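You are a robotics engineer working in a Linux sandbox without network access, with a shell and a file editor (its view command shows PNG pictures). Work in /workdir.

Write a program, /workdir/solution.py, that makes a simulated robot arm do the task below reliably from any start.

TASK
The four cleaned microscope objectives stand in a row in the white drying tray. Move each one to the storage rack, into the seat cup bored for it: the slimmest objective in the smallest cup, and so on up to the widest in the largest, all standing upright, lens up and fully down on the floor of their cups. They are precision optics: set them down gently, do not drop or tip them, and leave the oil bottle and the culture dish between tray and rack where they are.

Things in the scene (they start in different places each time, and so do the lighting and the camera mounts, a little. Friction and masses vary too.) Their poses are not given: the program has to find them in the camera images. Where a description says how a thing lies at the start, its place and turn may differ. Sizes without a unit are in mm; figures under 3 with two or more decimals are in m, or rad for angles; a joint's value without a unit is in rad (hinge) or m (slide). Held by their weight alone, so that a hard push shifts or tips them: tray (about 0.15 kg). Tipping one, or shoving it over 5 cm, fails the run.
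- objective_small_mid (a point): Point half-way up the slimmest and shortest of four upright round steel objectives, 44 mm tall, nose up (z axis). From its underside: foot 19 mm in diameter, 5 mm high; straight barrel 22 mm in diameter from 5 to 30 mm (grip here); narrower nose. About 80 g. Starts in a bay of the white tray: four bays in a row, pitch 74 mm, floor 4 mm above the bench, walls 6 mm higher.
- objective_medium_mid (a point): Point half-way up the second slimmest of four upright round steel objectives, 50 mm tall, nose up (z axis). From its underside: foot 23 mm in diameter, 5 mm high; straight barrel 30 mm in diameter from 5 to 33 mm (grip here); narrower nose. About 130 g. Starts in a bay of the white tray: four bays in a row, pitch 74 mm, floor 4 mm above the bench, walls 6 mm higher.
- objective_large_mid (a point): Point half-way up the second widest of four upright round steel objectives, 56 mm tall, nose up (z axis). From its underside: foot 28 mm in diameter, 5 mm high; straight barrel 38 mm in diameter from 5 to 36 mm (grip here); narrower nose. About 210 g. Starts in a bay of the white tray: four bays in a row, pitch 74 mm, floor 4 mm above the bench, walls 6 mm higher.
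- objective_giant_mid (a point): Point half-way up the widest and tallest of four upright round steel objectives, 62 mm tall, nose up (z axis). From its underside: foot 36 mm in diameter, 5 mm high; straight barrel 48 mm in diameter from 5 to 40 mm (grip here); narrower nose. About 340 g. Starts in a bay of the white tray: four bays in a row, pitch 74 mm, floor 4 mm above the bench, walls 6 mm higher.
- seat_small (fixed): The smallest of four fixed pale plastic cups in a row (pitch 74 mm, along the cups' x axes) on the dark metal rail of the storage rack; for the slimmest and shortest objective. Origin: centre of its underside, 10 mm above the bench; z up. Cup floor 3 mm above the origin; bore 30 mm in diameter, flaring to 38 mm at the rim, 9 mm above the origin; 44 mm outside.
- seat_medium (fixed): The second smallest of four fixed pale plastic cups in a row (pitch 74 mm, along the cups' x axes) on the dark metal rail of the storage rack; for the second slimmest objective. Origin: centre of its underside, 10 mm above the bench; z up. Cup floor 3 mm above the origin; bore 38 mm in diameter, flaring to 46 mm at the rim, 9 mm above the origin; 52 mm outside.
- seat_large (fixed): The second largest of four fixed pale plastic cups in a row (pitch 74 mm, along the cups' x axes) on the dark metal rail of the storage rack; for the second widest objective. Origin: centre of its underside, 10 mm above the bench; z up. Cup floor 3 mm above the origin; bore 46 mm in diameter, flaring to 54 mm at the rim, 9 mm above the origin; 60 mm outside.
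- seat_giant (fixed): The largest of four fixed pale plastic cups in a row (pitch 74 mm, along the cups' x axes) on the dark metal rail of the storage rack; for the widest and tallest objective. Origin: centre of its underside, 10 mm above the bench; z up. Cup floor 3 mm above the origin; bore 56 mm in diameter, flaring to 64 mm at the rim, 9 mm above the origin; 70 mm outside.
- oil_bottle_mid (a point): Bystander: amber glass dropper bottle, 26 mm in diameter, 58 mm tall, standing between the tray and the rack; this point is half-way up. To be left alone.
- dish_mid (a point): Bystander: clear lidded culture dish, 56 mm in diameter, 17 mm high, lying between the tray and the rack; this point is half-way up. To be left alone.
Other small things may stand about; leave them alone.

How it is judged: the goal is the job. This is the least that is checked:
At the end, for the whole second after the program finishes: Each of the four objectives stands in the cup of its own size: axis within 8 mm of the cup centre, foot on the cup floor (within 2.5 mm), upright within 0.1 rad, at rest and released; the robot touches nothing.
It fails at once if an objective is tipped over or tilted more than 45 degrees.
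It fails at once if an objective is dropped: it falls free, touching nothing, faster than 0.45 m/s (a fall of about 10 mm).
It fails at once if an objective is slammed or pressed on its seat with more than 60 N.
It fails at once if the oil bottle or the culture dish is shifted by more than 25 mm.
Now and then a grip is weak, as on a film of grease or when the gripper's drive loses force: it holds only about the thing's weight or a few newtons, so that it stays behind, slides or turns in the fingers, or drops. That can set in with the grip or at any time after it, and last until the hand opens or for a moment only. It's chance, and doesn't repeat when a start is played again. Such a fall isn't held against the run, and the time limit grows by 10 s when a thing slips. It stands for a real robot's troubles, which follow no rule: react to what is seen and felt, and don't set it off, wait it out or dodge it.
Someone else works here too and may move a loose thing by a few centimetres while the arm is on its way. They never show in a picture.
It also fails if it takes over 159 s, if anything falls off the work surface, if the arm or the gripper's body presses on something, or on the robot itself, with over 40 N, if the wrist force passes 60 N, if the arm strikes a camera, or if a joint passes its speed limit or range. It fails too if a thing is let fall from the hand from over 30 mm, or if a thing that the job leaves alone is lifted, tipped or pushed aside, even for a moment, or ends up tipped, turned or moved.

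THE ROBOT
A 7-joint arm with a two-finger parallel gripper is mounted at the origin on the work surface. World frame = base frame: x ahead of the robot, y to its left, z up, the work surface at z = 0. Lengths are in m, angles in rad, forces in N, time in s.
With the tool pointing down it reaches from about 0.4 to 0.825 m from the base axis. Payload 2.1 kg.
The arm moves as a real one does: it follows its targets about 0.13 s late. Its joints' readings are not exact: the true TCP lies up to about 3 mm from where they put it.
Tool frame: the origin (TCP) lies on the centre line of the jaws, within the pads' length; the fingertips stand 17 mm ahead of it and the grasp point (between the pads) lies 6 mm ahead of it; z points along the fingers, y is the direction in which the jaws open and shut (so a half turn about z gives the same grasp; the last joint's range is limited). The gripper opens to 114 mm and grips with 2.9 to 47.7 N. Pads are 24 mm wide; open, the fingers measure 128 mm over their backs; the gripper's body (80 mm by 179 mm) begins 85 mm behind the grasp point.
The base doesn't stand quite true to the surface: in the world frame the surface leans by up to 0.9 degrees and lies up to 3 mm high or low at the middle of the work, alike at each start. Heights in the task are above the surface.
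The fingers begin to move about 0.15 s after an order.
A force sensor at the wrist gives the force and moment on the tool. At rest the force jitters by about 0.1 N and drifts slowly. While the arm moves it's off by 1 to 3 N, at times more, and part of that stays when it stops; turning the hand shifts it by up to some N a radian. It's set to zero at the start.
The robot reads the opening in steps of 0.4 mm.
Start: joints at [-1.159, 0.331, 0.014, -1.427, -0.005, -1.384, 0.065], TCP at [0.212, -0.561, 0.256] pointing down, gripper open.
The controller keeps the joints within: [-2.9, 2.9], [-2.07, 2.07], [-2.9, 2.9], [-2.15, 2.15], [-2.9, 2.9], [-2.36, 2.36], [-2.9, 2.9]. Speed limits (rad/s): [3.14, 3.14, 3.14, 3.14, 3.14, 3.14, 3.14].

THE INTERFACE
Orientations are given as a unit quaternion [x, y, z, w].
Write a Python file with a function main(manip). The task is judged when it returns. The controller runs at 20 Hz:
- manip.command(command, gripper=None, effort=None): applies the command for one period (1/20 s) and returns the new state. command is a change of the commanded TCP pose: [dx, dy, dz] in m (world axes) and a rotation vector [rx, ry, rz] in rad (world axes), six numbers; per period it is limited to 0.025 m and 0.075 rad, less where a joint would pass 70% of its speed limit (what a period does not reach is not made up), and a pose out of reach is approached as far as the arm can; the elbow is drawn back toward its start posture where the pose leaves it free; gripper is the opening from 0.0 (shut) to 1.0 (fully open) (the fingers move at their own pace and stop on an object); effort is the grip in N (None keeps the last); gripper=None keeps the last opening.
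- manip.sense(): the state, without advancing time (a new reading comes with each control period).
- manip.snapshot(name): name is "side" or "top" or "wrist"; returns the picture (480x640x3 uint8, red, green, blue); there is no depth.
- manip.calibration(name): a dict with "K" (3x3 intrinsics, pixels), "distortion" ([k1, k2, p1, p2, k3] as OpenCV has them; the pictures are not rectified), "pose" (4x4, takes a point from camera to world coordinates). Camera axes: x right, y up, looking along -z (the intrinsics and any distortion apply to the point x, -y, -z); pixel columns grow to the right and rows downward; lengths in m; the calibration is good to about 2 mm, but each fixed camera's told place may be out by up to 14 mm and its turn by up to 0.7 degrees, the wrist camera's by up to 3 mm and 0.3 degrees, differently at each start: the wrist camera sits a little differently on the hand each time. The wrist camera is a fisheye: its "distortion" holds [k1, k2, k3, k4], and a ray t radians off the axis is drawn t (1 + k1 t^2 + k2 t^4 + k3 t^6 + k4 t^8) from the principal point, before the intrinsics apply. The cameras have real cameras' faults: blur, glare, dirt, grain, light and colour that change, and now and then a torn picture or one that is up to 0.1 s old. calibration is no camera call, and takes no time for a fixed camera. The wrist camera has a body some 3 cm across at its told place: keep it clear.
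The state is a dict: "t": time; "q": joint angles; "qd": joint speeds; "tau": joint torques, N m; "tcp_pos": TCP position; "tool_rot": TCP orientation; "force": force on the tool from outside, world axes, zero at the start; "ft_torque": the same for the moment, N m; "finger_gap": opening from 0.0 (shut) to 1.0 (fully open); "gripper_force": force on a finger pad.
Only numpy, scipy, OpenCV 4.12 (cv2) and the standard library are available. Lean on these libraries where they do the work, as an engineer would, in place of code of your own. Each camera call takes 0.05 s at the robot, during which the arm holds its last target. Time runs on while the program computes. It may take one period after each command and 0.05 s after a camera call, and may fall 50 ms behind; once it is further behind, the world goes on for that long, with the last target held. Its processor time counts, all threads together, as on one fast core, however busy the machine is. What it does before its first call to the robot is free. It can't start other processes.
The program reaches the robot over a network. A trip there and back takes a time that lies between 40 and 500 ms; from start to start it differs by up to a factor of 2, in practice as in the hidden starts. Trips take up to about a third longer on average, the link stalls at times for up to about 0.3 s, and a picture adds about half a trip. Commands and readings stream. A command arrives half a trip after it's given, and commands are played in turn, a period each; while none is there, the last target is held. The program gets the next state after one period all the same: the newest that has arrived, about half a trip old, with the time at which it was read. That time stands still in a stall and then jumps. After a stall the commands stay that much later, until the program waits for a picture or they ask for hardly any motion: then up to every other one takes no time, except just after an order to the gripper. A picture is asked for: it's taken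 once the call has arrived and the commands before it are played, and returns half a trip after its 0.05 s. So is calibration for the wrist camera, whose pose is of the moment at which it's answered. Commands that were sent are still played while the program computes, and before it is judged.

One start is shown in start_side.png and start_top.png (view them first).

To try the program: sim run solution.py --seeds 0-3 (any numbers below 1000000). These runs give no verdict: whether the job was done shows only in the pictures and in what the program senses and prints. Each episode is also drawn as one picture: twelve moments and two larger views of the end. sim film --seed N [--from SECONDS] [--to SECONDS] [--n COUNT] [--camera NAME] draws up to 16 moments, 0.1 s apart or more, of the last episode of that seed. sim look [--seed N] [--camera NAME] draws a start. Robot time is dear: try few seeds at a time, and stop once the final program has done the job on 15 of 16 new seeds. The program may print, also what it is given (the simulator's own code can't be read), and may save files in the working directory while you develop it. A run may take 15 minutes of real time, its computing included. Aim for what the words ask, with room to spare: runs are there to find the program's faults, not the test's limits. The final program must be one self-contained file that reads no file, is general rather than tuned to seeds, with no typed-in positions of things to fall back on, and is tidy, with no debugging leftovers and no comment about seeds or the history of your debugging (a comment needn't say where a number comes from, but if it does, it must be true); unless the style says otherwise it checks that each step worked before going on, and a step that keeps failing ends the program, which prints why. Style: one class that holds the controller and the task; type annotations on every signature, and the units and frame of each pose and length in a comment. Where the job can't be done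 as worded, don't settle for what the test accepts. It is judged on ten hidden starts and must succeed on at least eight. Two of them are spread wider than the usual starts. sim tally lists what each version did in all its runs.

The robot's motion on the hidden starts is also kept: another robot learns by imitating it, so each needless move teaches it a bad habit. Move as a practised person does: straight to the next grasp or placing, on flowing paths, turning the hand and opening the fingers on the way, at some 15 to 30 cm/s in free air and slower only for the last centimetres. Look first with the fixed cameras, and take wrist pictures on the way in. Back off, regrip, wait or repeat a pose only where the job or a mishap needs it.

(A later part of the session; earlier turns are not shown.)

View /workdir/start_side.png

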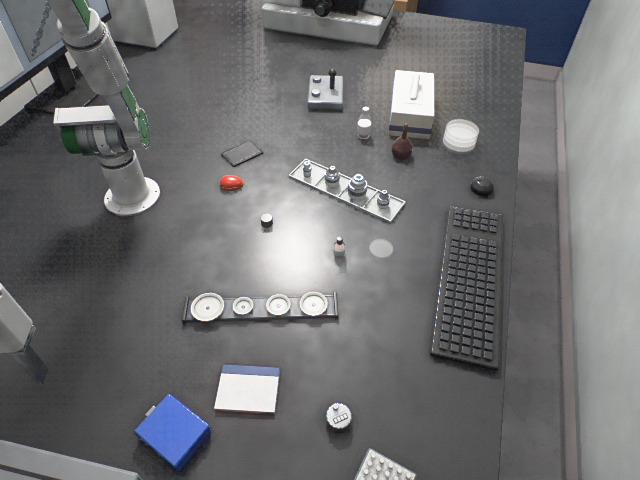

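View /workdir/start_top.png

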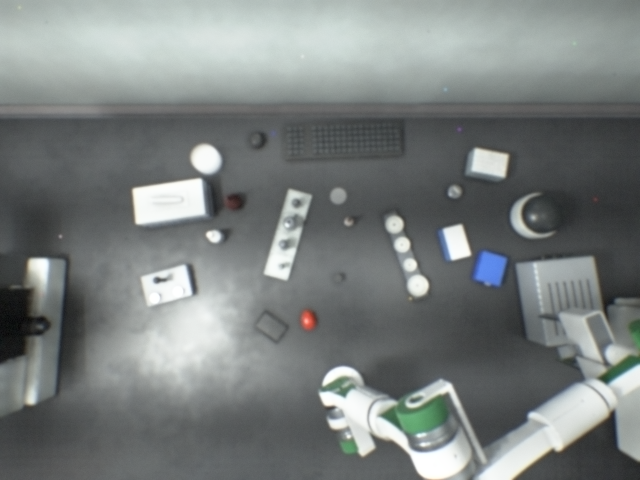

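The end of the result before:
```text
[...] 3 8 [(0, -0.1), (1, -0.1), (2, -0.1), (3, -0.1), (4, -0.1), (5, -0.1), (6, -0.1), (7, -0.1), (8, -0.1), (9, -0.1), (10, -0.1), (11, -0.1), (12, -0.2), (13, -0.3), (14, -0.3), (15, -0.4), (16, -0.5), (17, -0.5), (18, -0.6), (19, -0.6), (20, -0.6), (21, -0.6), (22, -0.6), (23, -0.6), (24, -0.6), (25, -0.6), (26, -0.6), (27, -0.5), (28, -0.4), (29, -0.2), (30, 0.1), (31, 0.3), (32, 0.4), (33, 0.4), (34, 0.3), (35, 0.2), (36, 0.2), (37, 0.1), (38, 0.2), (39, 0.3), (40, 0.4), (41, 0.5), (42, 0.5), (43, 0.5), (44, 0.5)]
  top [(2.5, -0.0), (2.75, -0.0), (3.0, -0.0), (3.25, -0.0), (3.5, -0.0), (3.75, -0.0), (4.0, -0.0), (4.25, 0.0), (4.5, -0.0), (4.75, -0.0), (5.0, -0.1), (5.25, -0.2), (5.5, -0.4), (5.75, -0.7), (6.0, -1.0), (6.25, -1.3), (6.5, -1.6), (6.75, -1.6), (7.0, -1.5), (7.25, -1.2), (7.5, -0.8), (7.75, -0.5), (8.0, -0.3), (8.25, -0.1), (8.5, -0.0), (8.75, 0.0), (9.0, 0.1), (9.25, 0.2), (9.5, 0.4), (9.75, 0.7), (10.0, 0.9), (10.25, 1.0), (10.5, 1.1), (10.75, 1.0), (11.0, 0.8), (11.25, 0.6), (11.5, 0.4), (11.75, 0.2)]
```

```bash
cd /workdir; python3 - <<'E'
s=open('dev/vis.py').read()
s=s.replace("LENS_RADIUS = (0.0047, 0.0037, 0.0040, 0.0066)","BAND_HEIGHT = (0.020, 0.015, 0.019, 0.020)  # lower edge of the dark knurled band\nLENS_RADIUS = (0.0045, 0.0036, 0.0038, 0.0066)")
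s=s.replace("(0.0068, 0.0058, 0.0066, 0.0103)","(0.0070, 0.0059, 0.0064, 0.0105)")
s=s.replace('''    for height, side in ((BARREL_BOTTOM, 1), (BARREL_TOP[size], -1)):
        rim = ring(radius, (0, 0, height), 0, 48)''','''    for height, side, polarity in ((BAND_HEIGHT[size], 1, -1), (BARREL_TOP[size], -1, POL[0])):
        rim = ring(radius, (0, 0, height), polarity, 48)''')
s=s.replace("0, 0, 0, 1, 0), (8, 1))","0, 0, 0, 1, side*POL[1]), (8, 1))")
s+="\nPOL=[0,0]\n"
open('dev/vis.py','w').write(s)
E
cat > dev/t.py <<'E'
from vis import *
import pickle,glob,time,os
cv2.setNumThreads(1)
np.set_printoptions(precision=2,suppress=True,linewidth=200)
GT=[list(map(int,x)) for x in "1203 0231 1203 0213 0132 1230 3102 3021 0231 2031 3012 0321 2310 3201 2103 1320 0312 0123 3210 1203 1230 2031 0321 2031 3201 2031 2103 0123 3201 1203".split()]
d=pickle.load(open(glob.glob('data/p0*')[0],'rb'))
yaws=np.radians(np.arange(-90,90,4.))
D=[]
for s in range(30):
  e={}
  for n in('top','side'):
    im=cv2.imread(f'data/look/{n}_{s}.png')[...,::-1].copy();v=make_view(im,d[n][0]);v['grey']=cv2.cvtColor(im,cv2.COLOR_RGB2GRAY).astype('f4')
    g=search_row(v,tray_outline(),np.array([.53,0,0]),(.22,.45),yaws,.005) if n=='top' else search_row(v,tray_outline(),tr[:3]*(1,1,0),(.09,.09),tr[3]+np.arange(-.12,.13,.03),.004)
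    tr,a=max((fit_row(v,tray_outline(),np.r_[g[:3]+(v['pose'][:3,3]-g[:3])*q,g[3]],.01) for q in (-.02,0,.02)),key=lambda x:x[1]);e[n]=(v,tr)
  D.append(e)
P=np.array(list(itertools.permutations(range(4))))
def ev(name,Ss):
    m=[]
    for S,g in zip(Ss,GT):
        t=S[range(4),P].sum(1);i=[list(p) for p in P].index(g);m.append(t[i]-np.delete(t,i).max())
    m=np.array(m);print(name,'bad',np.where(m<0)[0],np.sort(m)[:7],np.median(m))
R={}
for pol in((0,0),(-1,0),(-1,-1),(-1,1)):
  POL[:]=pol
  for n in('top','side'):
    R[pol,n]=np.array([[[find_objective(e[n][0],k,slot(e[n][1],i,TRAY_FLOOR),.011,.0015)[1] for k in range(4)] for i in range(4)] for e in D]);ev((pol,n),R[pol,n])
  ev('sum',R[pol,'top']+R[pol,'side'])
for n in('top','side'):
  A=[]
  for e in D:
    v,tr=e[n];a=[]
    for i in range(4):
        g=grid(np.zeros(3),(.032,.032),.002)@turn(tr[3]).T+slot(tr,i,.018)
        I=cv2.remap(v['grey'],project(v,g),None,cv2.INTER_LINEAR);a.append((1-I/np.percentile(I,90)).mean())
    a=np.array(a);A.append(np.outer(a/a.mean(),np.arange(4)))
  R['d',n]=np.array(A);ev(('dark',n),A)
ev('dd',R['d','top']+R['d','side'])
for pol in((0,0),(-1,-1)):
 for w in(.25,.5,1): ev(('all',pol,w),w*(R['d','top']+R['d','side'])+R[pol,'side']+R[pol,'top'])
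E
OPENBLAS_NUM_THREADS=1 python3 dev/t.py
```

```text
((0, 0), 'top') bad [ 3 11 15 18 19 23 29] [-0.16 -0.05 -0.05 -0.03 -0.02 -0.01 -0.01] 0.09243247484222872
((0, 0), 'side') bad [5] [-0.01  0.06  0.08  0.08  0.09  0.11  0.12] 0.26474561841626243
sum bad [] [0.15 0.18 0.19 0.2  0.24 0.24 0.25] 0.4045359285540011
((-1, 0), 'top') bad [15 18 19 29] [-0.15 -0.05 -0.03 -0.02  0.    0.01  0.03] 0.08206896271024433
((-1, 0), 'side') bad [5] [-0.01  0.07  0.09  0.09  0.14  0.17  0.18] 0.30222173361939264
sum bad [] [0.19 0.24 0.25 0.25 0.26 0.26 0.26] 0.4282294115484029
((-1, -1), 'top') bad [ 3 15 18 19 22 23 29] [-0.08 -0.05 -0.04 -0.03 -0.02 -0.01 -0.  ] 0.07795412609370289
((-1, -1), 'side') bad [5] [-0.01  0.07  0.09  0.09  0.12  0.16  0.18] 0.2830107285241995
sum bad [] [0.19 0.21 0.22 0.23 0.23 0.23 0.26] 0.41264347978202354
((-1, 1), 'top') bad [ 0  1  3  5  6 11 12 13 14 18 20 21 24 25 27 28 29] [-0.1  -0.07 -0.06 -0.06 -0.06 -0.05 -0.04] -0.013417036721615871
((-1, 1), 'side') bad [ 0  2  4  5  6  7  8 10 12 14 15 16 19 21 22 23 25 26 28 29] [-0.2  -0.15 -0.13 -0.13 -0.12 -0.12 -0.11] -0.022703352417530687
sum bad [ 2  4  5 11 12 15 20 23 29] [-0.12 -0.11 -0.09 -0.06 -0.05 -0.05 -0.03] 0.039941854375813435
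('dark', 'top') bad [ 0  3  4  6  8 10 11 12 13 14 20 21 22 23 28 29] [-0.79 -0.33 -0.22 -0.17 -0.13 -0.1  -0.08] -0.012375503778457642
('dark', 'side') bad [11 15 29] [-0.23 -0.09 -0.09  0.02  0.03  0.03  0.04] 0.12439724802970886
dd bad [ 3 10 13 14 20] [-0.71 -0.09 -0.07 -0.06 -0.    0.07  0.09] 0.26228511333465576
('all', (0, 0), 0.25) bad [] [0.13 0.28 0.3  0.32 0.33 0.38 0.39] 0.544477813976949
('all', (0, 0), 0.5) bad [] [0.03 0.34 0.35 0.36 0.44 0.46 0.5 ] 0.6722178992599117
('all', (0, 0), 1) bad [20] [-0.18  0.38  0.42  0.48  0.53  0.61  0.67] 0.7959101602277112
('all', (-1, -1), 0.25) bad [] [0.12 0.28 0.28 0.33 0.34 0.39 0.41] 0.5078711410418952
('all', (-1, -1), 0.5) bad [] [0.02 0.34 0.35 0.36 0.41 0.46 0.49] 0.563585857070783
('all', (-1, -1), 1) bad [20] [-0.19  0.39  0.44  0.45  0.45  0.48  0.49] 0.7356533503511198
```

```bash
cd /workdir; cat > solution.py <<'E'
"""Move four microscope objectives from the drying tray into their cups on the storage rack.

Tray, rack and objectives are found by matching their outlines to the edges in a picture: roughly
with the fixed cameras, then finely with the wrist camera on the way in. The cups are filled from the
robot outward, so that the wrist camera, which rides ahead of the hand, sees the empty ones.

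Lengths are in m, angles in rad, forces in N and times in s. "World" is the robot's base frame.
The hand frame is the tool frame turned half round its x axis: origin at the TCP, z up, x toward
the wrist camera, y along the jaws' travel.
"""
from __future__ import annotations

import itertools
from typing import Any, Callable, Optional, Sequence

import cv2
import numpy as np
from scipy.optimize import minimize
from scipy.spatial.transform import Rotation

Array = np.ndarray
# The hand's pose in the world: x, y, z (m), yaw, pitch, roll (rad).
Pose = np.ndarray
# Tray or rack in the world: x, y, z (m) of the bench under its middle, and the row's outward yaw (rad).
Row = np.ndarray
# A picture's "edges" with its camera's "K" (pixels), "distortion" and "pose" (camera to world, m).
View = dict[str, Any]
# One line for each edge sample: point (m, the thing's own frame), unit tangent and polarity. Polarity
# is +1 where the bright side is seen left of the tangent, -1 where right, 0 where it may be either.
Outline = np.ndarray

# Objectives and their cups, slimmest first (m; heights above the objective's underside).
NAMES = ("small", "medium", "large", "giant")
BARREL_RADIUS = (0.011, 0.015, 0.019, 0.024)
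BARREL_BOTTOM = 0.005
BARREL_TOP = (0.030, 0.033, 0.036, 0.040)
BAND_HEIGHT = (0.020, 0.015, 0.019, 0.020)  # lower edge of the dark knurled band
HEIGHT = (0.044, 0.050, 0.056, 0.062)
LENS_RADIUS = (0.0045, 0.0036, 0.0038, 0.0066)
TIP_RADIUS = (0.0070, 0.0059, 0.0064, 0.0105)
CUP_RADIUS = (0.0215, 0.0255, 0.0295, 0.0345)
GRIP_HEIGHT = (0.032, 0.033, 0.035, 0.037)  # of the TCP
ORDERS = np.array(list(itertools.permutations(range(4))))

# Tray and rack (m, in the row's frame; heights above the bench).
SLOTS = 0.074 * (np.arange(4) - 1.5)  # bays and cups along the row
TRAY_HALF = (0.1537, 0.041)
TRAY_FLOOR, TRAY_RIM = 0.004, 0.010
CUP_FLOOR, CUP_RIM = 0.013, 0.019

# The bench within the arm's reach, where the rows are searched for (m, world).
REACH_CENTRE, REACH_HALF = np.array([0.53, 0.0, 0.0]), (0.26, 0.48)
INNER_REACH = 0.43  # paths bend round the base axis at this distance

# Heights of the TCP (m, world).
TRAVEL_Z = 0.16  # a carried objective clears the things that stand about
ROUGH_LOOK_Z = 0.13  # the fingertips clear them, over a place that is known only roughly
CLOSE_LOOK_Z = 0.10  # the fingertips clear the tallest objective

PERIOD = 0.05  # s
MAX_GAP = 0.114  # m between the pads
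GRIP_FORCE = 20.0  # N
BUMP_FORCE = 12.0  # N on the wrist that end a move
TURN_RATE = 1.1  # rad/s
SEAT_TOLERANCE = 0.0045  # m from the cup's axis
ROW_SEEN, ROW_SURE, OBJECTIVE_SEEN = 0.7, 1.2, 0.5  # edge support; a clean outline has about 1.7
MAX_TRIES = 5


def make_view(picture: Array, calibration: dict[str, Any], clear: Optional[Array] = None) -> View:
    """A picture's gradient over its local contrast; a third channel is 1 where the view is clear."""
    grey = cv2.GaussianBlur(cv2.cvtColor(picture, cv2.COLOR_RGB2GRAY).astype(np.float32), (0, 0), 0.7)
    gx, gy = (cv2.Scharr(grey, cv2.CV_32F, dx, 1 - dx, scale=1 / 32) for dx in (1, 0))
    power = gx * gx + gy * gy
    clear = np.ones_like(grey) if clear is None else clear
    gain = clear / np.sqrt(cv2.GaussianBlur(power, (0, 0), 2.5) + 4 * np.median(power[::4, ::4]) + 0.5)
    return {**calibration, "edges": cv2.merge([gx * gain, gy * gain, clear])}


def project(view: View, points: Array) -> Array:
    """Pixels (column, row) at which points (m, world) appear."""
    pose, intrinsics, distortion = view["pose"], view["K"], view["distortion"]
    local = (points.reshape(-1, 3) - pose[:3, 3]) @ (pose[:3, :3] * (1, -1, -1))
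    plane = local[:, :2] / np.maximum(local[:, 2:], 1e-3)
    if len(distortion) == 4:
        pixels = cv2.fisheye.distortPoints(plane[None], intrinsics, distortion)
    elif np.any(distortion):
        pixels = cv2.projectPoints(local, np.zeros(3), np.zeros(3), intrinsics, distortion)[0]
    else:
        pixels = cv2.transform(plane[None], intrinsics[:2])
    return pixels.reshape(*points.shape[:-1], 2).astype(np.float32)


def turn(yaw: float) -> Array:
    """Matrix of a turn by yaw (rad) about z."""
    return cv2.Rodrigues(np.array([0.0, 0.0, yaw]))[0]


def attitude(pose: Pose) -> Rotation:
    """Rotation from the hand frame to the world."""
    return Rotation.from_euler("ZYX", pose[3:])


def hand_frame(pose: Pose) -> Array:
    """4 x 4 transform from the hand frame to the world (m)."""
    return np.vstack([np.c_[attitude(pose).as_matrix(), pose[:3]], (0, 0, 0, 1)])


def over(point: Array, z: float, yaw: float) -> Pose:
    """The hand pointing down at height z above a point (both m, world), turned by yaw (rad)."""
    return np.array([point[0], point[1], z, yaw, 0.0, 0.0])


def slot(row: Row, index: int, height: float) -> Array:
    """The middle of a bay or cup (m, world), height (m) above the bench."""
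    return row[:3] + turn(row[3]) @ (SLOTS[index], 0, height)


def grid(centre: Array, half: Sequence[float], step: float) -> Array:
    """Level grid of points, step apart, reaching half from centre in x and y (all m, centre's frame)."""
    x, y = (step * np.arange(-round(h / step), round(h / step) + 1) for h in half)
    return centre + np.stack(np.broadcast_arrays(x, y[:, None], 0.0), -1)


def ring(radius: float, centre: Sequence[float], polarity: int, count: int) -> Outline:
    """A level circle (m, the thing's frame); polarity +1 is bright inside."""
    angle = np.linspace(0, 2 * np.pi, count, endpoint=False)
    cos, sin, zero = np.cos(angle), np.sin(angle), np.zeros(count)
    return np.c_[radius * np.c_[cos, sin, zero] + centre, -sin, cos, zero, zero + polarity]


def line(start: Sequence[float], end: Sequence[float], polarity: int, count: int) -> Outline:
    """A straight edge between two points (m, the thing's frame)."""
    tangent = np.subtract(end, start) / np.linalg.norm(np.subtract(end, start))
    return np.c_[np.linspace(start, end, count + 2)[1:-1], np.tile((*tangent, polarity), (count, 1))]


def tray_outline() -> Outline:
    """The outer edge of the tray's rim (m, the row's frame)."""
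    corners = np.array([(1, -1, 1), (1, 1, 1), (-1, 1, 1), (-1, -1, 1)]) * (*TRAY_HALF, TRAY_RIM)
    return np.vstack([line(corners[i - 1], corners[i], 1, 24 if i % 2 else 50) for i in range(4)])


def rack_outline(sizes: Sequence[int]) -> Outline:
    """The rims of cups of these sizes, innermost first (m, the row's frame)."""
    return np.vstack([ring(CUP_RADIUS[size], (x, 0, CUP_RIM), 1, 40) for size, x in zip(sizes, SLOTS)])


def objective_outline(size: int, eye: Array) -> Outline:
    """Lens, band and silhouette of an objective seen from eye (m, from its underside, z along its axis)."""
    radius, reach = BARREL_RADIUS[size], np.hypot(*eye[:2])
    parts = [ring(LENS_RADIUS[size], (0, 0, HEIGHT[size]), -1, 28),
             ring(TIP_RADIUS[size], (0, 0, HEIGHT[size]), 0, 20)]
    for height, side, polarity in ((BAND_HEIGHT[size], 1, -1), (BARREL_TOP[size], -1, 0)):
        rim = ring(radius, (0, 0, height), polarity, 48)
        parts.append(rim[side * (rim[:, :2] @ eye[:2] - radius ** 2) > 0])
    if reach > 2 * radius:
        for side in (-1, 1):
            x, y, _ = radius * turn(np.arctan2(eye[1], eye[0]) + side * np.arccos(radius / reach))[:, 0]
            parts.append(line((x, y, BARREL_BOTTOM), (x, y, BARREL_TOP[size]), 0, 8))
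    return np.vstack(parts)


def support(view: View, outline: Outline, origins: Array, yaw: float = 0.0) -> Array:
    """How well the picture's edges bear out an outline, turned by yaw (rad), at each origin (m, world)."""
    origins = origins.reshape(-1, 3)
    points, tangents = outline[:, :3] @ turn(yaw).T, outline[:, 3:6] @ turn(yaw).T
    middle = points + origins.mean(0)
    pixels = project(view, np.concatenate([[middle, middle + 1e-3 * tangents], points + origins[:, None]]))
    along = pixels[1] - pixels[0]
    along /= np.linalg.norm(along, axis=1, keepdims=True) + 1e-9
    gx, gy, clear = cv2.split(cv2.remap(view["edges"], pixels[2:], None, cv2.INTER_LINEAR))
    across = gx * along[:, 1] - gy * along[:, 0]
    aligned = np.abs(across) - np.abs(gx * along[:, 0] + gy * along[:, 1])
    polarity = outline[:, 6]
    votes = np.where(polarity == 0, aligned, np.maximum(aligned, 0) * np.sign(across) * polarity)
    return votes.sum(1) / np.maximum(clear.sum(1), len(outline) / 2)


def search_row(view: View, outline: Outline, centre: Array, half: Sequence[float], yaws: Array,
               step: float) -> Row:
    """Best match of a flat outline at one of yaws (rad) on a grid (centre, half and step in m, world)."""
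    reach = int(np.linalg.norm(outline[:, :2], axis=1).max() / step) + 2
    plane = grid(centre + (0, 0, outline[0, 2]), np.add(half, reach * step), step)
    pixels = project(view, plane)
    slopes = np.gradient(pixels, axis=(1, 0))
    blur = 0.1 + 0.5 * float(np.median(np.abs(slopes[0][::8, ::8]).sum(-1)))
    edges = cv2.remap(cv2.GaussianBlur(view["edges"], (0, 0), blur), pixels, None, cv2.INTER_LINEAR)
    rises = [(edges[..., :2] * slope).sum(-1) / (np.linalg.norm(slope, axis=-1) + 1e-6) for slope in slopes]
    field = np.dstack([*rises, edges[..., 2]])
    matches = []
    for yaw in yaws:
        cells = np.rint((outline[:, :3] @ turn(yaw).T)[:, :2] / step).astype(int) + reach
        # Each sample in clear view costs a little, so that a missing edge is worse than a hidden one.
        weights = outline[:, 3:6] @ turn(yaw + np.pi / 2).T - (0, 0, 0.5)
        template = np.zeros((2 * reach + 1, 2 * reach + 1, 3), np.float32)
        np.add.at(template, (cells[:, 1], cells[:, 0]), weights)
        _, peak, _, (u, v) = cv2.minMaxLoc(cv2.matchTemplate(field, template, cv2.TM_CCORR))
        matches.append((np.r_[plane[v + reach, u + reach, :2], centre[2], yaw], peak))
    return best(matches)[0]


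def best(results: Sequence[tuple]) -> tuple:
    """The result whose last item, its score, is highest."""
    return max(results, key=lambda result: result[-1])


def fit_row(view: View, outline: Outline, row: Row) -> tuple[Row, float]:
    """The best fit of an outline near row, and its support. The apparent size gives the distance."""
    steps = np.diag([0.002, 0.002, 0.0, 0.015])
    steps[2, :3] = 0.012 * (view["pose"][:3, 3] - row[:3])

    def cost(change: Array) -> float:
        moved = row + change @ steps
        return -support(view, outline, moved[:3], moved[3])[0]

    options = {"initial_simplex": np.eye(5, 4), "xatol": 0.1, "fatol": 2e-3, "maxfev": 160}
    fit = minimize(cost, np.zeros(4), method="Nelder-Mead", options=options)
    return row + fit.x @ steps, -fit.fun


def find_tray(view: View, centre: Array, half: Sequence[float], yaws: Array, step: float) -> tuple[Row, float]:
    """The tray and its support; the search range is as for search_row."""
    outline = tray_outline()
    return fit_row(view, outline, search_row(view, outline, centre, half, yaws, step))


def find_rack(view: View, centre: Array, half: Sequence[float], yaws: Array, step: float) -> tuple[Row, float]:
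    """The rack, whatever the order of its cups, and its support; the search range is as for search_row."""
    any_cups = np.vstack([rack_outline([size] * 4) for size in range(4)])
    rack = search_row(view, any_cups, centre, half, yaws, step)
    likeliest = ORDERS[np.argsort(-cup_votes(view, rack))[:2]]
    return best([fit_row(view, rack_outline(order), rack) for order in likeliest])


def cup_votes(view: View, rack: Row) -> Array:
    """Support for each of ORDERS as the cups' order, allowing for glare that swells all rims alike."""
    places = [grid(slot(rack, index, CUP_RIM), (0.008, 0.008), 0.0016) for index in range(4)]
    table = np.array([[[support(view, ring(radius + swell, (0, 0, 0), 1, 24), near).max()
                        for radius in CUP_RADIUS] for near in places] for swell in (0.0, 0.002, 0.004)])
    return table[:, range(4), ORDERS].sum(-1).max(0)


def bay_votes(view: View, tray: Row) -> Array:
    """Support for each of ORDERS as the objectives' order in the tray."""
    table = np.array([[find_objective(view, size, slot(tray, index, TRAY_FLOOR), 0.012)[1]
                       for size in range(4)] for index in range(4)])
    return table[range(4), ORDERS].sum(-1)


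def find_objective(view: View, size: int, near: Array, half: float) -> tuple[Array, float]:
    """The foot (m, world) of an upright objective level with near and within half (m), and its support."""
    for span, step in ((half, 0.0015), (0.0016, 0.0004)):
        places = grid(near, (span, span), step).reshape(-1, 3)
        scores = support(view, objective_outline(size, view["pose"][:3, 3] - near), places)
        near = places[scores.argmax()]
    return near, scores.max()


def identify(view: View, near: Array, half: float) -> tuple[int, Array, float]:
    """Size, foot (m, world) and support of the objective that stands within half (m) of near."""
    return best([(size, *find_objective(view, size, near, half)) for size in range(4)])


class ObjectiveMover:
    """The arm's controller and the task."""

    def __init__(self, manip: Any) -> None:
        self.manip = manip
        self.wrist = manip.calibration("wrist")
        self.state = manip.sense()
        self.target = self.reading()  # the commanded Pose, as the joints' readings will show it
        self.mount = np.linalg.inv(hand_frame(self.target)) @ self.wrist["pose"]  # camera to hand frame, m
        self.clear = self.clear_of_gripper()
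        self.looks = 0
        self.tray: Row = np.zeros(4)
        self.rack: Row = np.zeros(4)
        self.tray_sighted = self.rack_sighted = False  # by the wrist camera
        self.bays: list[int] = []  # sizes, innermost first
        self.cups: list[int] = []
        self.strays: dict[int, Array] = {}  # feet (m, world) of unseated objectives outside their bays
        self.foot = np.zeros(3)  # of the held objective (m, hand frame)

    # ----- Controller -----

    def reading(self) -> Pose:
        """Where the hand is."""
        hand = Rotation.from_quat(self.state["tool_rot"]) * Rotation.from_euler("x", np.pi)
        return np.r_[self.state["tcp_pos"], hand.as_euler("ZYX")]

    def gap(self) -> float:
        """Distance between the pads (m)."""
        return self.state["finger_gap"] * MAX_GAP

    def hand_empty(self) -> bool:
        """Whether the fingers have shut further than even a nose would let them."""
        return self.gap() < 0.008

    def step(self, pose: Pose, gap: Optional[float] = None) -> None:
        """Command a pose for one period, and a new distance between the pads (m) if one is given."""
        change = np.r_[pose[:3] - self.target[:3], (attitude(pose) * attitude(self.target).inv()).as_rotvec()]
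        order = () if gap is None else (gap / MAX_GAP, GRIP_FORCE)
        self.state = self.manip.command(change, *order)
        self.target = pose.copy()

    def plan(self, legs: Sequence[tuple[Pose, float]], blend: float) -> Array:
        """Poses, one a period, along legs (end, speed in m/s); ends and corners are rounded over blend (s)."""
        path = [self.target[None]]
        for end, speed in legs:
            start = path[-1][-1]
            duration = max(np.linalg.norm((end - start)[:3]) / speed, np.linalg.norm((end - start)[3:]) / TURN_RATE)
            leg = np.linspace(start, end, int(duration / PERIOD) + 2)
            radius = np.hypot(leg[:, 0], leg[:, 1])
            leg[:, :2] *= np.maximum(1, min(INNER_REACH, radius[0], radius[-1]) / radius)[:, None]
            path.append(leg[1:])
        count = round(blend / PERIOD)
        window = np.sin(np.linspace(0, np.pi, count + 2)[1:-1])
        padded = np.pad(np.vstack(path), ((count - 2, count - 1), (0, 0)), "edge")
        return np.lib.stride_tricks.sliding_window_view(padded, count, 0) @ (window / window.sum())

    def glide(self, legs: Sequence[tuple[Pose, float]], blend: float, gap: Optional[float] = None,
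              until: Optional[Callable[[], bool]] = None) -> bool:
        """Follow legs; False if cut short by a bump or by until. The fingers go to gap (m) once in free air."""
        force = self.state["force"].copy()
        for pose in self.plan(legs, blend):
            stride = pose - self.target
            free = self.reading()[2] > CLOSE_LOOK_Z
            self.step(pose, gap if free else None)
            gap = None if free else gap
            if np.linalg.norm(self.state["force"]) > np.linalg.norm(force) + BUMP_FORCE:
                print("The hand met something; stopping.")
                self.ease_to(self.reading())
                return False
            if until is not None and until():
                for share in (0.75, 0.5, 0.25):
                    self.step(self.target + share * stride)
                return False
        return True

    def ease_to(self, pose: Pose) -> None:
        """Take the commanded pose back to pose at once, so that the hand stops pressing."""
        count = int(np.linalg.norm((pose - self.target)[:3]) / 0.015) + 2
        for between in np.linspace(self.target, pose, count)[1:]:
            self.step(between)

    def travel(self, goal: Pose, gap: Optional[float] = None, until: Optional[Callable[[], bool]] = None) -> bool:
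        """Go to goal in one arc over the things on the bench; gap and until are as for glide."""
        near = np.linalg.norm((goal - self.target)[:2]) < 0.03
        top = max(goal[2], CLOSE_LOOK_Z + 0.02) if near else TRAVEL_Z
        legs = [(over(self.target, max(top, self.target[2]), self.target[3]), 0.22),
                (over(goal, top, goal[3]), 0.28), (goal, 0.2)]
        if not self.glide(legs, 0.7, gap, until):
            return False
        for _ in range(2):  # the arm lags behind its commands
            self.step(self.target)
        return True

    def move_fingers(self, gap: float, done: Callable[[], bool]) -> bool:
        """Order the pads to gap (m); whether done came true in the time that may take."""
        self.step(self.target, gap)
        deadline = self.state["t"] + 1.5
        while not done() and self.state["t"] < deadline:
            self.step(self.target)
        return done()

    def clear_of_gripper(self) -> Array:
        """1 at the wrist camera's pixels that the gripper's body doesn't hide."""
        pixels = np.dstack(np.meshgrid(np.arange(2.0, 640, 4), np.arange(2.0, 480, 4)))
        plane = cv2.fisheye.undistortPoints(pixels, self.wrist["K"], self.wrist["distortion"])
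        rays = np.dstack([plane, np.ones(plane.shape[:2])]) * (1, -1, -1) @ self.mount[:3, :3].T
        return cv2.resize((rays[..., 0] > 0.78 * rays[..., 2]).astype(np.float32), (640, 480))

    def look(self) -> View:
        """Take a wrist picture. The arm is at rest then, which also shows how far it is off its commands."""
        before, start = self.reading(), self.state["t"]
        picture = self.manip.snapshot("wrist")
        self.state = self.manip.sense()
        after = self.reading()
        pose = after + (before - after) * 0.07 / max(self.state["t"] - start, 0.07)  # at the exposure
        self.looks += 1
        self.target += max(1 / self.looks, 0.5) * (after - self.target)
        return make_view(picture, {**self.wrist, "pose": hand_frame(pose) @ self.mount}, self.clear)

    # ----- Finding things -----

    def survey(self) -> None:
        """Find both rows, and the order of the sizes in each, with the fixed cameras."""
        for _ in range(MAX_TRIES):
            views = [make_view(self.manip.snapshot(name), self.manip.calibration(name)) for name in ("top", "side")]
            tray, rack = self.survey_row(views, find_tray, bay_votes), self.survey_row(views, find_rack, cup_votes)
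            if tray and rack:
                (self.tray, self.bays), (self.rack, self.cups) = tray, rack
                return
        raise RuntimeError(f"the fixed cameras don't show the {'rack' if tray else 'tray'}")

    @staticmethod
    def survey_row(views: Sequence[View], find: Callable[..., tuple[Row, float]],
                   votes: Callable[[View, Row], Array]) -> Optional[tuple[Row, list[int]]]:
        """A row and its order of sizes: sought all over one view, then near that place in the other."""
        sightings = []
        for first, second in (views, views[::-1]):
            row, score = find(first, REACH_CENTRE, REACH_HALF, np.radians(np.arange(-90, 90, 4)), 0.005)
            again = find(second, row[:3] * (1, 1, 0), (0.07, 0.07), row[3] + np.linspace(-0.06, 0.06, 5), 0.004)
            seen = [item for item in ((first, row, score), (second, *again)) if item[2] > ROW_SEEN]
            sightings.append((seen, sum(item[2] for item in seen)))
            if len(seen) == 2 or score > ROW_SURE:
                break
        seen = best(sightings)[0]
        if not seen:
            return None
        order = ORDERS[np.argmax(sum(votes(view, row) for view, row, _ in seen))]
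        return np.mean([row for _, row, _ in seen], 0) * (1, 1, 0, 1), order.tolist()

    def sight_tray(self, view: View) -> None:
        """Update the tray's place from a wrist picture; someone may have moved it."""
        tray, score = fit_row(view, tray_outline(), self.tray)
        if not self.tray_sighted or score < ROW_SURE + 0.3:
            yaws = self.tray[3] + np.linspace(-0.3, 0.3, 13)
            tray, score = best([(tray, score), find_tray(view, self.tray[:3], (0.06, 0.06), yaws, 0.003)])
        if score > ROW_SEEN and abs(tray[2]) < 0.012:
            self.tray, self.tray_sighted = tray, True

    def sight_rack(self, view: View) -> None:
        """Update the rack's place from a wrist picture, and on first sight the order of its cups."""
        if self.rack_sighted:
            rack, score = fit_row(view, rack_outline(self.cups), self.rack)
            if score > ROW_SURE:
                self.rack = (self.rack + rack) / 2
            return
        yaws = self.rack[3] + np.linspace(-0.06, 0.06, 5)
        outline = rack_outline(self.cups)
        rack, score = fit_row(view, outline, search_row(view, outline, self.rack[:3], (0.035, 0.035), yaws, 0.003))
        cups = self.cups
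        if score < ROW_SURE:
            rack, score = find_rack(view, self.rack[:3], (0.035, 0.035), yaws, 0.003)
            cups = ORDERS[cup_votes(view, rack).argmax()].tolist()
        if score > (ROW_SEEN + ROW_SURE) / 2:
            self.rack, self.cups, self.rack_sighted = rack, cups, True

    def expected_foot(self, size: int) -> Array:
        """Where an unseated objective is thought to stand (m, world)."""
        return self.strays.get(size, slot(self.tray, self.bays.index(size), TRAY_FLOOR))

    def cup_floor(self, size: int) -> Array:
        """The middle of the floor of an objective's cup (m, world)."""
        return slot(self.rack, self.cups.index(size), CUP_FLOOR)

    # ----- Task -----

    def approach(self, size: int) -> Optional[Array]:
        """Bring the open hand over an objective and return its foot (m, world), or None if it isn't there."""
        height = CLOSE_LOOK_Z if self.tray_sighted and size not in self.strays else ROUGH_LOOK_Z
        if not self.travel(over(self.expected_foot(size), height, self.tray[3]), 2 * BARREL_RADIUS[size] + 0.024):
            return None
        for _ in range(2):
            view = self.look()
            if size not in self.strays:
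                self.sight_tray(view)
            found, foot, score = identify(view, self.expected_foot(size), 0.026)
            if found == size and score > OBJECTIVE_SEEN:
                return foot
        if score > OBJECTIVE_SEEN and size not in self.strays:
            self.bays = [{size: found, found: size}.get(other, other) for other in self.bays]
        else:
            self.hunt(size)
        return None

    def hunt(self, size: int) -> None:
        self.move_fingers(MAX_GAP, lambda: self.gap() > 0.11)
        self.look()
        raise RuntimeError("lost")

    def grasp(self, size: int, foot: Array) -> bool:
        """Grip the barrel of the objective that stands at foot (m, world), and see how it sits in the hand."""
        yaw = self.tray[3]
        legs = [(over(foot, self.target[2] - 0.01, yaw), 0.12), (over(foot, foot[2] + GRIP_HEIGHT[size], yaw), 0.14)]
        if not self.glide(legs, 0.5):
            return False
        firm = self.move_fingers(0.0, lambda: self.state["gripper_force"] > 0.6 * GRIP_FORCE)
        view = self.look()
        seen, score = find_objective(view, size, foot, 0.012)
        if not firm or abs(self.gap() - 2 * BARREL_RADIUS[size]) > 0.003:
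            print(f"The grip on the {NAMES[size]} objective is poor; letting go.")
            self.release()
            return False
        hand = self.reading()
        self.foot = attitude(hand).inv().apply((seen if score > OBJECTIVE_SEEN else foot) - hand[:3])
        return True

    def release(self) -> None:
        """Open the fingers clear of what they hold."""
        held = self.gap()
        if not self.move_fingers(min(held + 0.018, MAX_GAP), lambda: self.gap() > held + 0.003):
            raise RuntimeError("the gripper doesn't open")

    def seating_pose(self, size: int, height: float) -> Pose:
        """The pose that holds the objective's foot height (m) above the floor of its cup."""
        tcp = self.cup_floor(size) - turn(self.rack[3]) @ self.foot
        return over(tcp, tcp[2] + height, self.rack[3])

    def carry(self, size: int) -> bool:
        """Take the held objective over its cup, and see there whether it has slid in the fingers."""
        for _ in range(MAX_TRIES):
            goal = self.seating_pose(size, 0.04)
            if not self.rack_sighted:
                goal[2] = ROUGH_LOOK_Z
            if np.linalg.norm((goal - self.target)[:3]) > 0.01 and not self.travel(goal, until=self.hand_empty):
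                if self.hand_empty():
                    return False
                continue
            view = self.look()
            if self.hand_empty():
                return False
            self.sight_rack(view)
            self.measure_slide(view, size)
            if self.rack_sighted and np.linalg.norm((self.seating_pose(size, 0.0) - self.target)[:2]) < 0.045:
                return True
        raise RuntimeError(f"the {NAMES[size]} cup can't be {'reached' if self.rack_sighted else 'seen'}")

    def measure_slide(self, view: View, size: int) -> None:
        """Update how far down the held objective hangs."""
        hand = self.reading()
        feet = self.foot - np.arange(-0.004, 0.04, 0.0005)[:, None] * (0, 0, 1)
        places = hand[:3] + attitude(hand).apply(feet)
        scores = support(view, objective_outline(size, view["pose"][:3, 3] - places[0]), places)
        if scores.max() > OBJECTIVE_SEEN:
            self.foot = feet[scores.argmax()]

    def touch_down(self, floor: Pose) -> bool:
        """Lower the hand to about floor, the last part creeping, until its load is borne; whether it was."""
        up = np.eye(6)[2]
        height = max(self.target[2] - floor[2], 0.015)
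        legs = [(floor + (height - 0.008) * up, 0.1), (floor + 0.006 * up, 0.1), (floor - 0.006 * up, 0.01)]
        forces = [self.state["force"][2]] * 8
        for pose in self.plan(legs, 0.4):
            stamp = self.state["t"]
            self.step(pose)
            while self.state["t"] == stamp and pose[2] < floor[2] + 0.004:  # don't press on unfelt in a stall
                self.step(pose)
            rest = np.median(forces[-8:])
            forces.append(self.state["force"][2])
            creeping = self.reading()[2] < floor[2] + 0.005
            if forces[-1] - rest > 4.0 or (creeping and min(forces[-2:]) - rest > 0.5 and forces[-1] - rest > 1.5):
                self.ease_to(over(self.target, max(self.reading()[2] - 0.0005, pose[2]), floor[3]))
                return True
            if self.hand_empty():
                break
        return False

    def seat(self, size: int) -> bool:
        """Set the held objective down in its cup and let go; False if it has left the hand before."""
        for _ in range(MAX_TRIES):
            floor = self.seating_pose(size, 0.0)
            touched = self.touch_down(floor)
            if self.hand_empty():
                return False
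            if not touched or self.reading()[2] > floor[2] + 0.004:
                seen, score = find_objective(self.look(), size, self.cup_floor(size), 0.02)
                miss = seen - self.cup_floor(size)
                if score > OBJECTIVE_SEEN and np.linalg.norm(miss) > SEAT_TOLERANCE:
                    print(f"The {NAMES[size]} objective caught on its cup; centring it.")
                    self.foot += turn(-floor[3]) @ miss
                    self.glide([(over(self.target, self.target[2] + 0.012, floor[3]), 0.08)], 0.3)
                    continue
            self.release()
            return True
        raise RuntimeError(f"the {NAMES[size]} objective doesn't go down into its cup")

    def stands_seated(self, size: int) -> bool:
        """Whether the wrist camera shows the objective upright in the middle of its cup."""
        for _ in range(2):
            foot, score = find_objective(self.look(), size, self.cup_floor(size), 0.012)
            if score > OBJECTIVE_SEEN and np.linalg.norm(foot - self.cup_floor(size)) < SEAT_TOLERANCE:
                return True
        return False

    def transfer(self, size: int) -> bool:
        """One try at moving an objective into its cup; whether it stands there now."""
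        foot = self.approach(size)
        if foot is None or not self.grasp(size, foot):
            return False
        if self.carry(size) and self.seat(size) and self.stands_seated(size):
            return True
        print(f"The {NAMES[size]} objective isn't where it should be; looking for it.")
        self.hunt(size)
        return False

    def run(self) -> None:
        """Do the whole job; raises RuntimeError, with the reason, if a step keeps failing."""
        self.survey()
        failures = dict.fromkeys(range(4), 0)  # of the objectives that aren't seated yet
        while failures:
            size = min(failures, key=self.cups.index)
            if self.transfer(size):
                del failures[size]
                continue
            failures[size] += 1
            if failures[size] == MAX_TRIES:
                raise RuntimeError(f"{MAX_TRIES} tries at moving the {NAMES[size]} objective failed")
        self.glide([(over(self.target, ROUGH_LOOK_Z, self.target[3]), 0.2)], 0.5)


def main(manip: Any) -> None:
    """Entry point."""
    cv2.setNumThreads(1)
    try:
        ObjectiveMover(manip).run()
        print("All four objectives stand in their cups.")
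    except RuntimeError as reason:
        print(f"Stopped: {reason}.")
E
cat > dev/rec.py <<'E'

import pickle as _pk, time as _tm
np.set_printoptions(precision=4,suppress=True,linewidth=170,legacy='1.25')
_tr=[]
class _Rec:
    def __init__(s,m): s.m=m; s.log=[]; s.pics=[]; s.cal={}
    def sense(s): return s.m.sense()
    def command(s,c,gripper=None,effort=None):
        st=s.m.command(c,gripper,effort); s.log.append((np.array(c),gripper,st)); return st
    def snapshot(s,n):
        im=s.m.snapshot(n); s.pics.append((n,im,s.m.sense())); return im
    def calibration(s,n):
        s.cal[n]=s.m.calibration(n); return s.cal[n]
_views=[]
def _wrap(name,fmt):
    f=getattr(ObjectiveMover,name)
    def g(self,*a,**k):
        r=f(self,*a,**k); x=fmt(self,a,r)
        if x is not None: _tr.append('%5.1f %s %s'%(self.state['t'],name,x))
        return r
    setattr(ObjectiveMover,name,g)
_mm=lambda x:np.round(np.asarray(x)*1e3,1)
_wrap('look',lambda s,a,r:_views.append((len(s.manip.pics)-1,r['pose'])))
_wrap('survey',lambda s,a,r:(s.tray,s.bays,s.rack,s.cups))
_wrap('sight_tray',lambda s,a,r:(s.tray,round(_last['fit_row'][1],2)))
_wrap('sight_rack',lambda s,a,r:(s.rack,s.cups,round(_last['fit_row'][1],2)))
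_wrap('approach',lambda s,a,r:(a[0],_last.get('identify')))
_wrap('grasp',lambda s,a,r:(r,_mm(s.foot),_mm(s.gap()),round(_last['find_objective'][1],2)))
_wrap('carry',lambda s,a,r:(r,_mm(s.foot),_mm(s.gap()),round(_last['support'].max(),2)))
_wrap('touch_down',lambda s,a,r:(r,_mm((s.reading()-a[0])[:3])))
_wrap('stands_seated',lambda s,a,r:(r,_mm(_last['find_objective'][0]-s.cup_floor(a[0])),round(_last['find_objective'][1],2)))
_wrap('hunt',lambda s,a,r:(r,s.strays))
_last={}
def _w2(n):
    f=globals()[n]
    def g(*a,**k):
        _last[n]=f(*a,**k); return _last[n]
    globals()[n]=g
for _n in('fit_row','identify','find_objective','support'):_w2(_n)
_main=main
def main(m):
    r=_Rec(m)
    try: _main(r)
    finally:
        for _ in range(4): m.command(np.zeros(6))
        r.snapshot('side')
        f='/workdir/data/r_%d.pkl'%(int(_tm.time()*1000)%10**9); print('REC',f)
        _pk.dump(dict(log=r.log,pics=r.pics,cal=r.cal,trace=_tr,views=_views),open(f,'wb'))
E
cat > dev/t.py <<'E'
import sys;sys.path.insert(0,'.')
from solution import *
import pickle,glob,time,os
cv2.setNumThreads(1)
np.set_printoptions(precision=3,suppress=True,linewidth=200)
GT=[list(map(int,x)) for x in "1203 0231 1203 0213 0132 1230 3102 3021 0231 2031 3012 0321 2310 3201 2103 1320 0312 0123 3210 1203 1230 2031 0321 2031 3201 2031 2103 0123 3201 1203".split()]
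GC=[list(map(int,x)) for x in "1203 1032 1230 0312 3120 0312 1032 0321 0213 2130 3210 3201 2013 0213 0123 2031 1320 1203 2130 3102 2013 2013 3021 3102 2301 0123 0132 1023 1320 3120".split()]
d=pickle.load(open('data/r_188577123.pkl','rb'))['cal']
M=ObjectiveMover
for s in range(30):
    t=time.process_time()
    V=[make_view(cv2.imread(f'data/look/{n}_{s}.png')[...,::-1].copy(),d[n]) for n in('top','side')]
    sc=[]
    def w(f):
        def g(*a):
            r=f(*a);sc.append(r[1]);return r
        return g
    a=M.survey_row(V,w(find_tray),bay_votes);b=M.survey_row(V,w(find_rack),cup_votes)
    print(s,a[1]==GT[s],b[1]==GC[s],np.array(sc),'%.2f'%(time.process_time()-t))
for f in glob.glob('data/r_1*.pkl'):
    D=pickle.load(open(f,'rb'))
    class Fake:
        def sense(s):return D['pics'][0][2]
        def calibration(s,n):return D['cal'][n]
        def snapshot(s,n):return [p[1] for p in D['pics'] if p[0]==n][0]
    m=M(Fake());m.survey();print(f,m.tray,m.bays,m.rack,m.cups)
    for n in D.get('notes',[]):
        t=time.process_time();v=make_view(n['im'],n['cal'],m.clear)
        if n['tag']=='tray':
            m.sight_tray(v);r=[find_objective(v,k,m.expected_foot(n['k']),.026)[1] for k in range(4)];print('  tray',m.tray,support(v,tray_outline(),m.tray[:3],m.tray[3]),n['k'],np.array(r),'%.2f'%(time.process_time()-t))
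        if n['tag']=='cup':
            m.sight_rack(v);print('  rack',m.rack,m.cups,support(v,rack_outline(m.cups),m.rack[:3],m.rack[3]),'%.2f'%(time.process_time()-t))
E
OPENBLAS_NUM_THREADS=1 python3 dev/t.py
```

```text
0 True True [1.311 0.557 1.374 0.366] 0.47
1 True True [1.259 1.525 1.336 1.502] 0.50
2 True True [1.263 0.743 1.319 1.608] 0.48
3 True True [1.302 1.108 1.321 1.624] 0.49
4 True True [1.31  1.068 1.336 1.595] 0.49
5 True True [1.249 0.674 1.357 0.447] 0.45
6 True True [1.315 1.386 1.32  1.639] 0.48
7 True True [1.273 1.408 1.341 1.572] 0.49
8 True True [1.299 1.362 1.307 1.602] 0.48
9 True True [1.261 1.254 1.051 1.363] 0.50
10 True True [1.405 1.31  1.352 1.578] 0.49
11 True True [1.268 1.092 1.078 1.044] 0.47
12 True True [1.317 1.193 1.347 1.454] 0.47
13 True True [1.246 1.404 1.304 1.552] 0.47
14 True True [1.302 1.123 1.346 1.631] 0.49
15 True True [1.369 1.384 1.336 1.68 ] 0.48
16 True True [1.31  0.846 1.346 1.482] 0.50
17 True True [1.345 0.915 1.37  1.277] 0.50
18 True True [1.366 1.273 1.013 1.352] 0.50
19 True True [1.317 1.436 1.34  1.613] 0.51
20 True True [1.332 1.416 1.343 1.59 ] 0.48
21 True True [1.36  1.234 1.375 1.525] 0.50
22 True True [1.298 1.546 1.344 1.536] 0.50
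23 True True [1.332 1.168 1.358 1.632] 0.49
24 True True [1.274 1.19  1.316 1.568] 0.49
25 True True [1.311 1.171 1.336 1.656] 0.52
26 True True [1.346 1.153 1.338 1.431] 0.51
27 True True [1.338 1.557 1.38  1.593] 0.50
28 True True [1.304 1.51  1.304 1.652] 0.51
29 True True [1.271 1.225 1.347 1.652] 0.50
data/r_188577123.pkl [ 0.557  0.166  0.    -0.383] [3, 0, 1, 2] [ 0.472 -0.237  0.     0.236] [3, 2, 1, 0]
  tray [ 0.557  0.174 -0.004 -0.366] [1.645] 3 [0.451 0.383 0.556 0.86 ] 0.08
  rack [ 0.472 -0.243 -0.001  0.247] [3, 2, 1, 0] [1.502] 0.02
  tray [ 0.558  0.172 -0.002 -0.369] [1.46] 2 [0.719 0.601 1.01  0.383] 0.08
  rack [ 0.472 -0.243 -0.001  0.247] [3, 2, 1, 0] [1.102] 0.01
  tray [ 0.558  0.173 -0.003 -0.371] [1.455] 1 [0.537 0.778 0.515 0.315] 0.07
  rack [ 0.472 -0.243 -0.001  0.247] [3, 2, 1, 0] [0.807] 0.01
  tray [ 0.557  0.173 -0.003 -0.367] [1.249] 0 [0.967 0.522 0.511 0.295] 0.08
  rack [ 0.472 -0.243 -0.001  0.247] [3, 2, 1, 0] [0.494] 0.01
data/r_188552659.pkl [ 0.529  0.251  0.    -0.405] [0, 3, 2, 1] [ 0.491 -0.216  0.    -0.25 ] [3, 2, 0, 1]
  tray [ 0.532  0.267 -0.002 -0.412] [1.608] 3 [0.46  0.312 0.562 0.972] 0.08
  rack [ 0.493 -0.216 -0.    -0.253] [3, 2, 0, 1] [1.52] 0.02
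  tray [ 0.534  0.268 -0.003 -0.414] [1.358] 0 [0.303 0.342 0.282 0.484] 0.08
data/r_188578701.pkl [0.501 0.253 0.    0.708] [0, 2, 3, 1] [ 0.493 -0.21   0.    -0.095] [0, 2, 1, 3]
  tray [0.497 0.274 0.    0.73 ] [1.61] 0 [0.894 0.536 0.458 0.328] 0.08
  rack [ 0.493 -0.197  0.001 -0.084] [0, 2, 1, 3] [1.504] 0.02
  tray [ 0.497  0.272 -0.001  0.726] [1.559] 2 [0.67  0.559 1.06  0.346] 0.04
  rack [ 0.493 -0.197  0.002 -0.084] [0, 2, 1, 3] [1.251] 0.01
  tray [ 0.498  0.275 -0.002  0.729] [1.485] 1 [0.56  0.979 0.602 0.355] 0.08
  rack [ 0.493 -0.197  0.002 -0.084] [0, 2, 1, 3] [1.01] 0.01
  tray [ 0.498  0.273 -0.002  0.727] [1.727] 3 [0.46  0.357 0.527 0.954] 0.04
  rack [ 0.493 -0.197  0.002 -0.084] [0, 2, 1, 3] [0.664] 0.01
data/r_188539844.pkl [ 0.589 -0.148  0.     0.256] [2, 0, 3, 1] [0.581 0.136 0.    0.287] [2, 1, 3, 0]
  tray [ 0.591 -0.156  0.001  0.265] [1.649] 3 [0.6   0.334 0.549 0.872] 0.08
data/r_188496807.pkl [ 0.51  -0.174  0.    -0.161] [1, 2, 3, 0] [ 0.479  0.17   0.    -0.324] [0, 3, 1, 2]
  tray [ 0.516 -0.173  0.    -0.153] [1.178] 0 [1.057 0.526 0.408 0.319] 0.08
  rack [ 0.481  0.174 -0.004 -0.314] [0, 3, 1, 2] [1.527] 0.02
  tray [ 0.516 -0.173 -0.001 -0.154] [1.663] 3 [0.405 0.284 0.497 0.998] 0.04
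  rack [ 0.481  0.174 -0.004 -0.313] [0, 3, 1, 2] [1.212] 0.01
data/r_188486440.pkl [ 0.463  0.203  0.    -0.28 ] [0, 1, 3, 2] [ 0.548 -0.228  0.    -0.233] [3, 1, 2, 0]
  tray [ 0.468  0.218 -0.002 -0.261] [1.58] 3 [0.455 0.331 0.55  1.026] 0.09
  rack [ 0.557 -0.223 -0.002 -0.218] [3, 1, 2, 0] [1.614] 0.02
```

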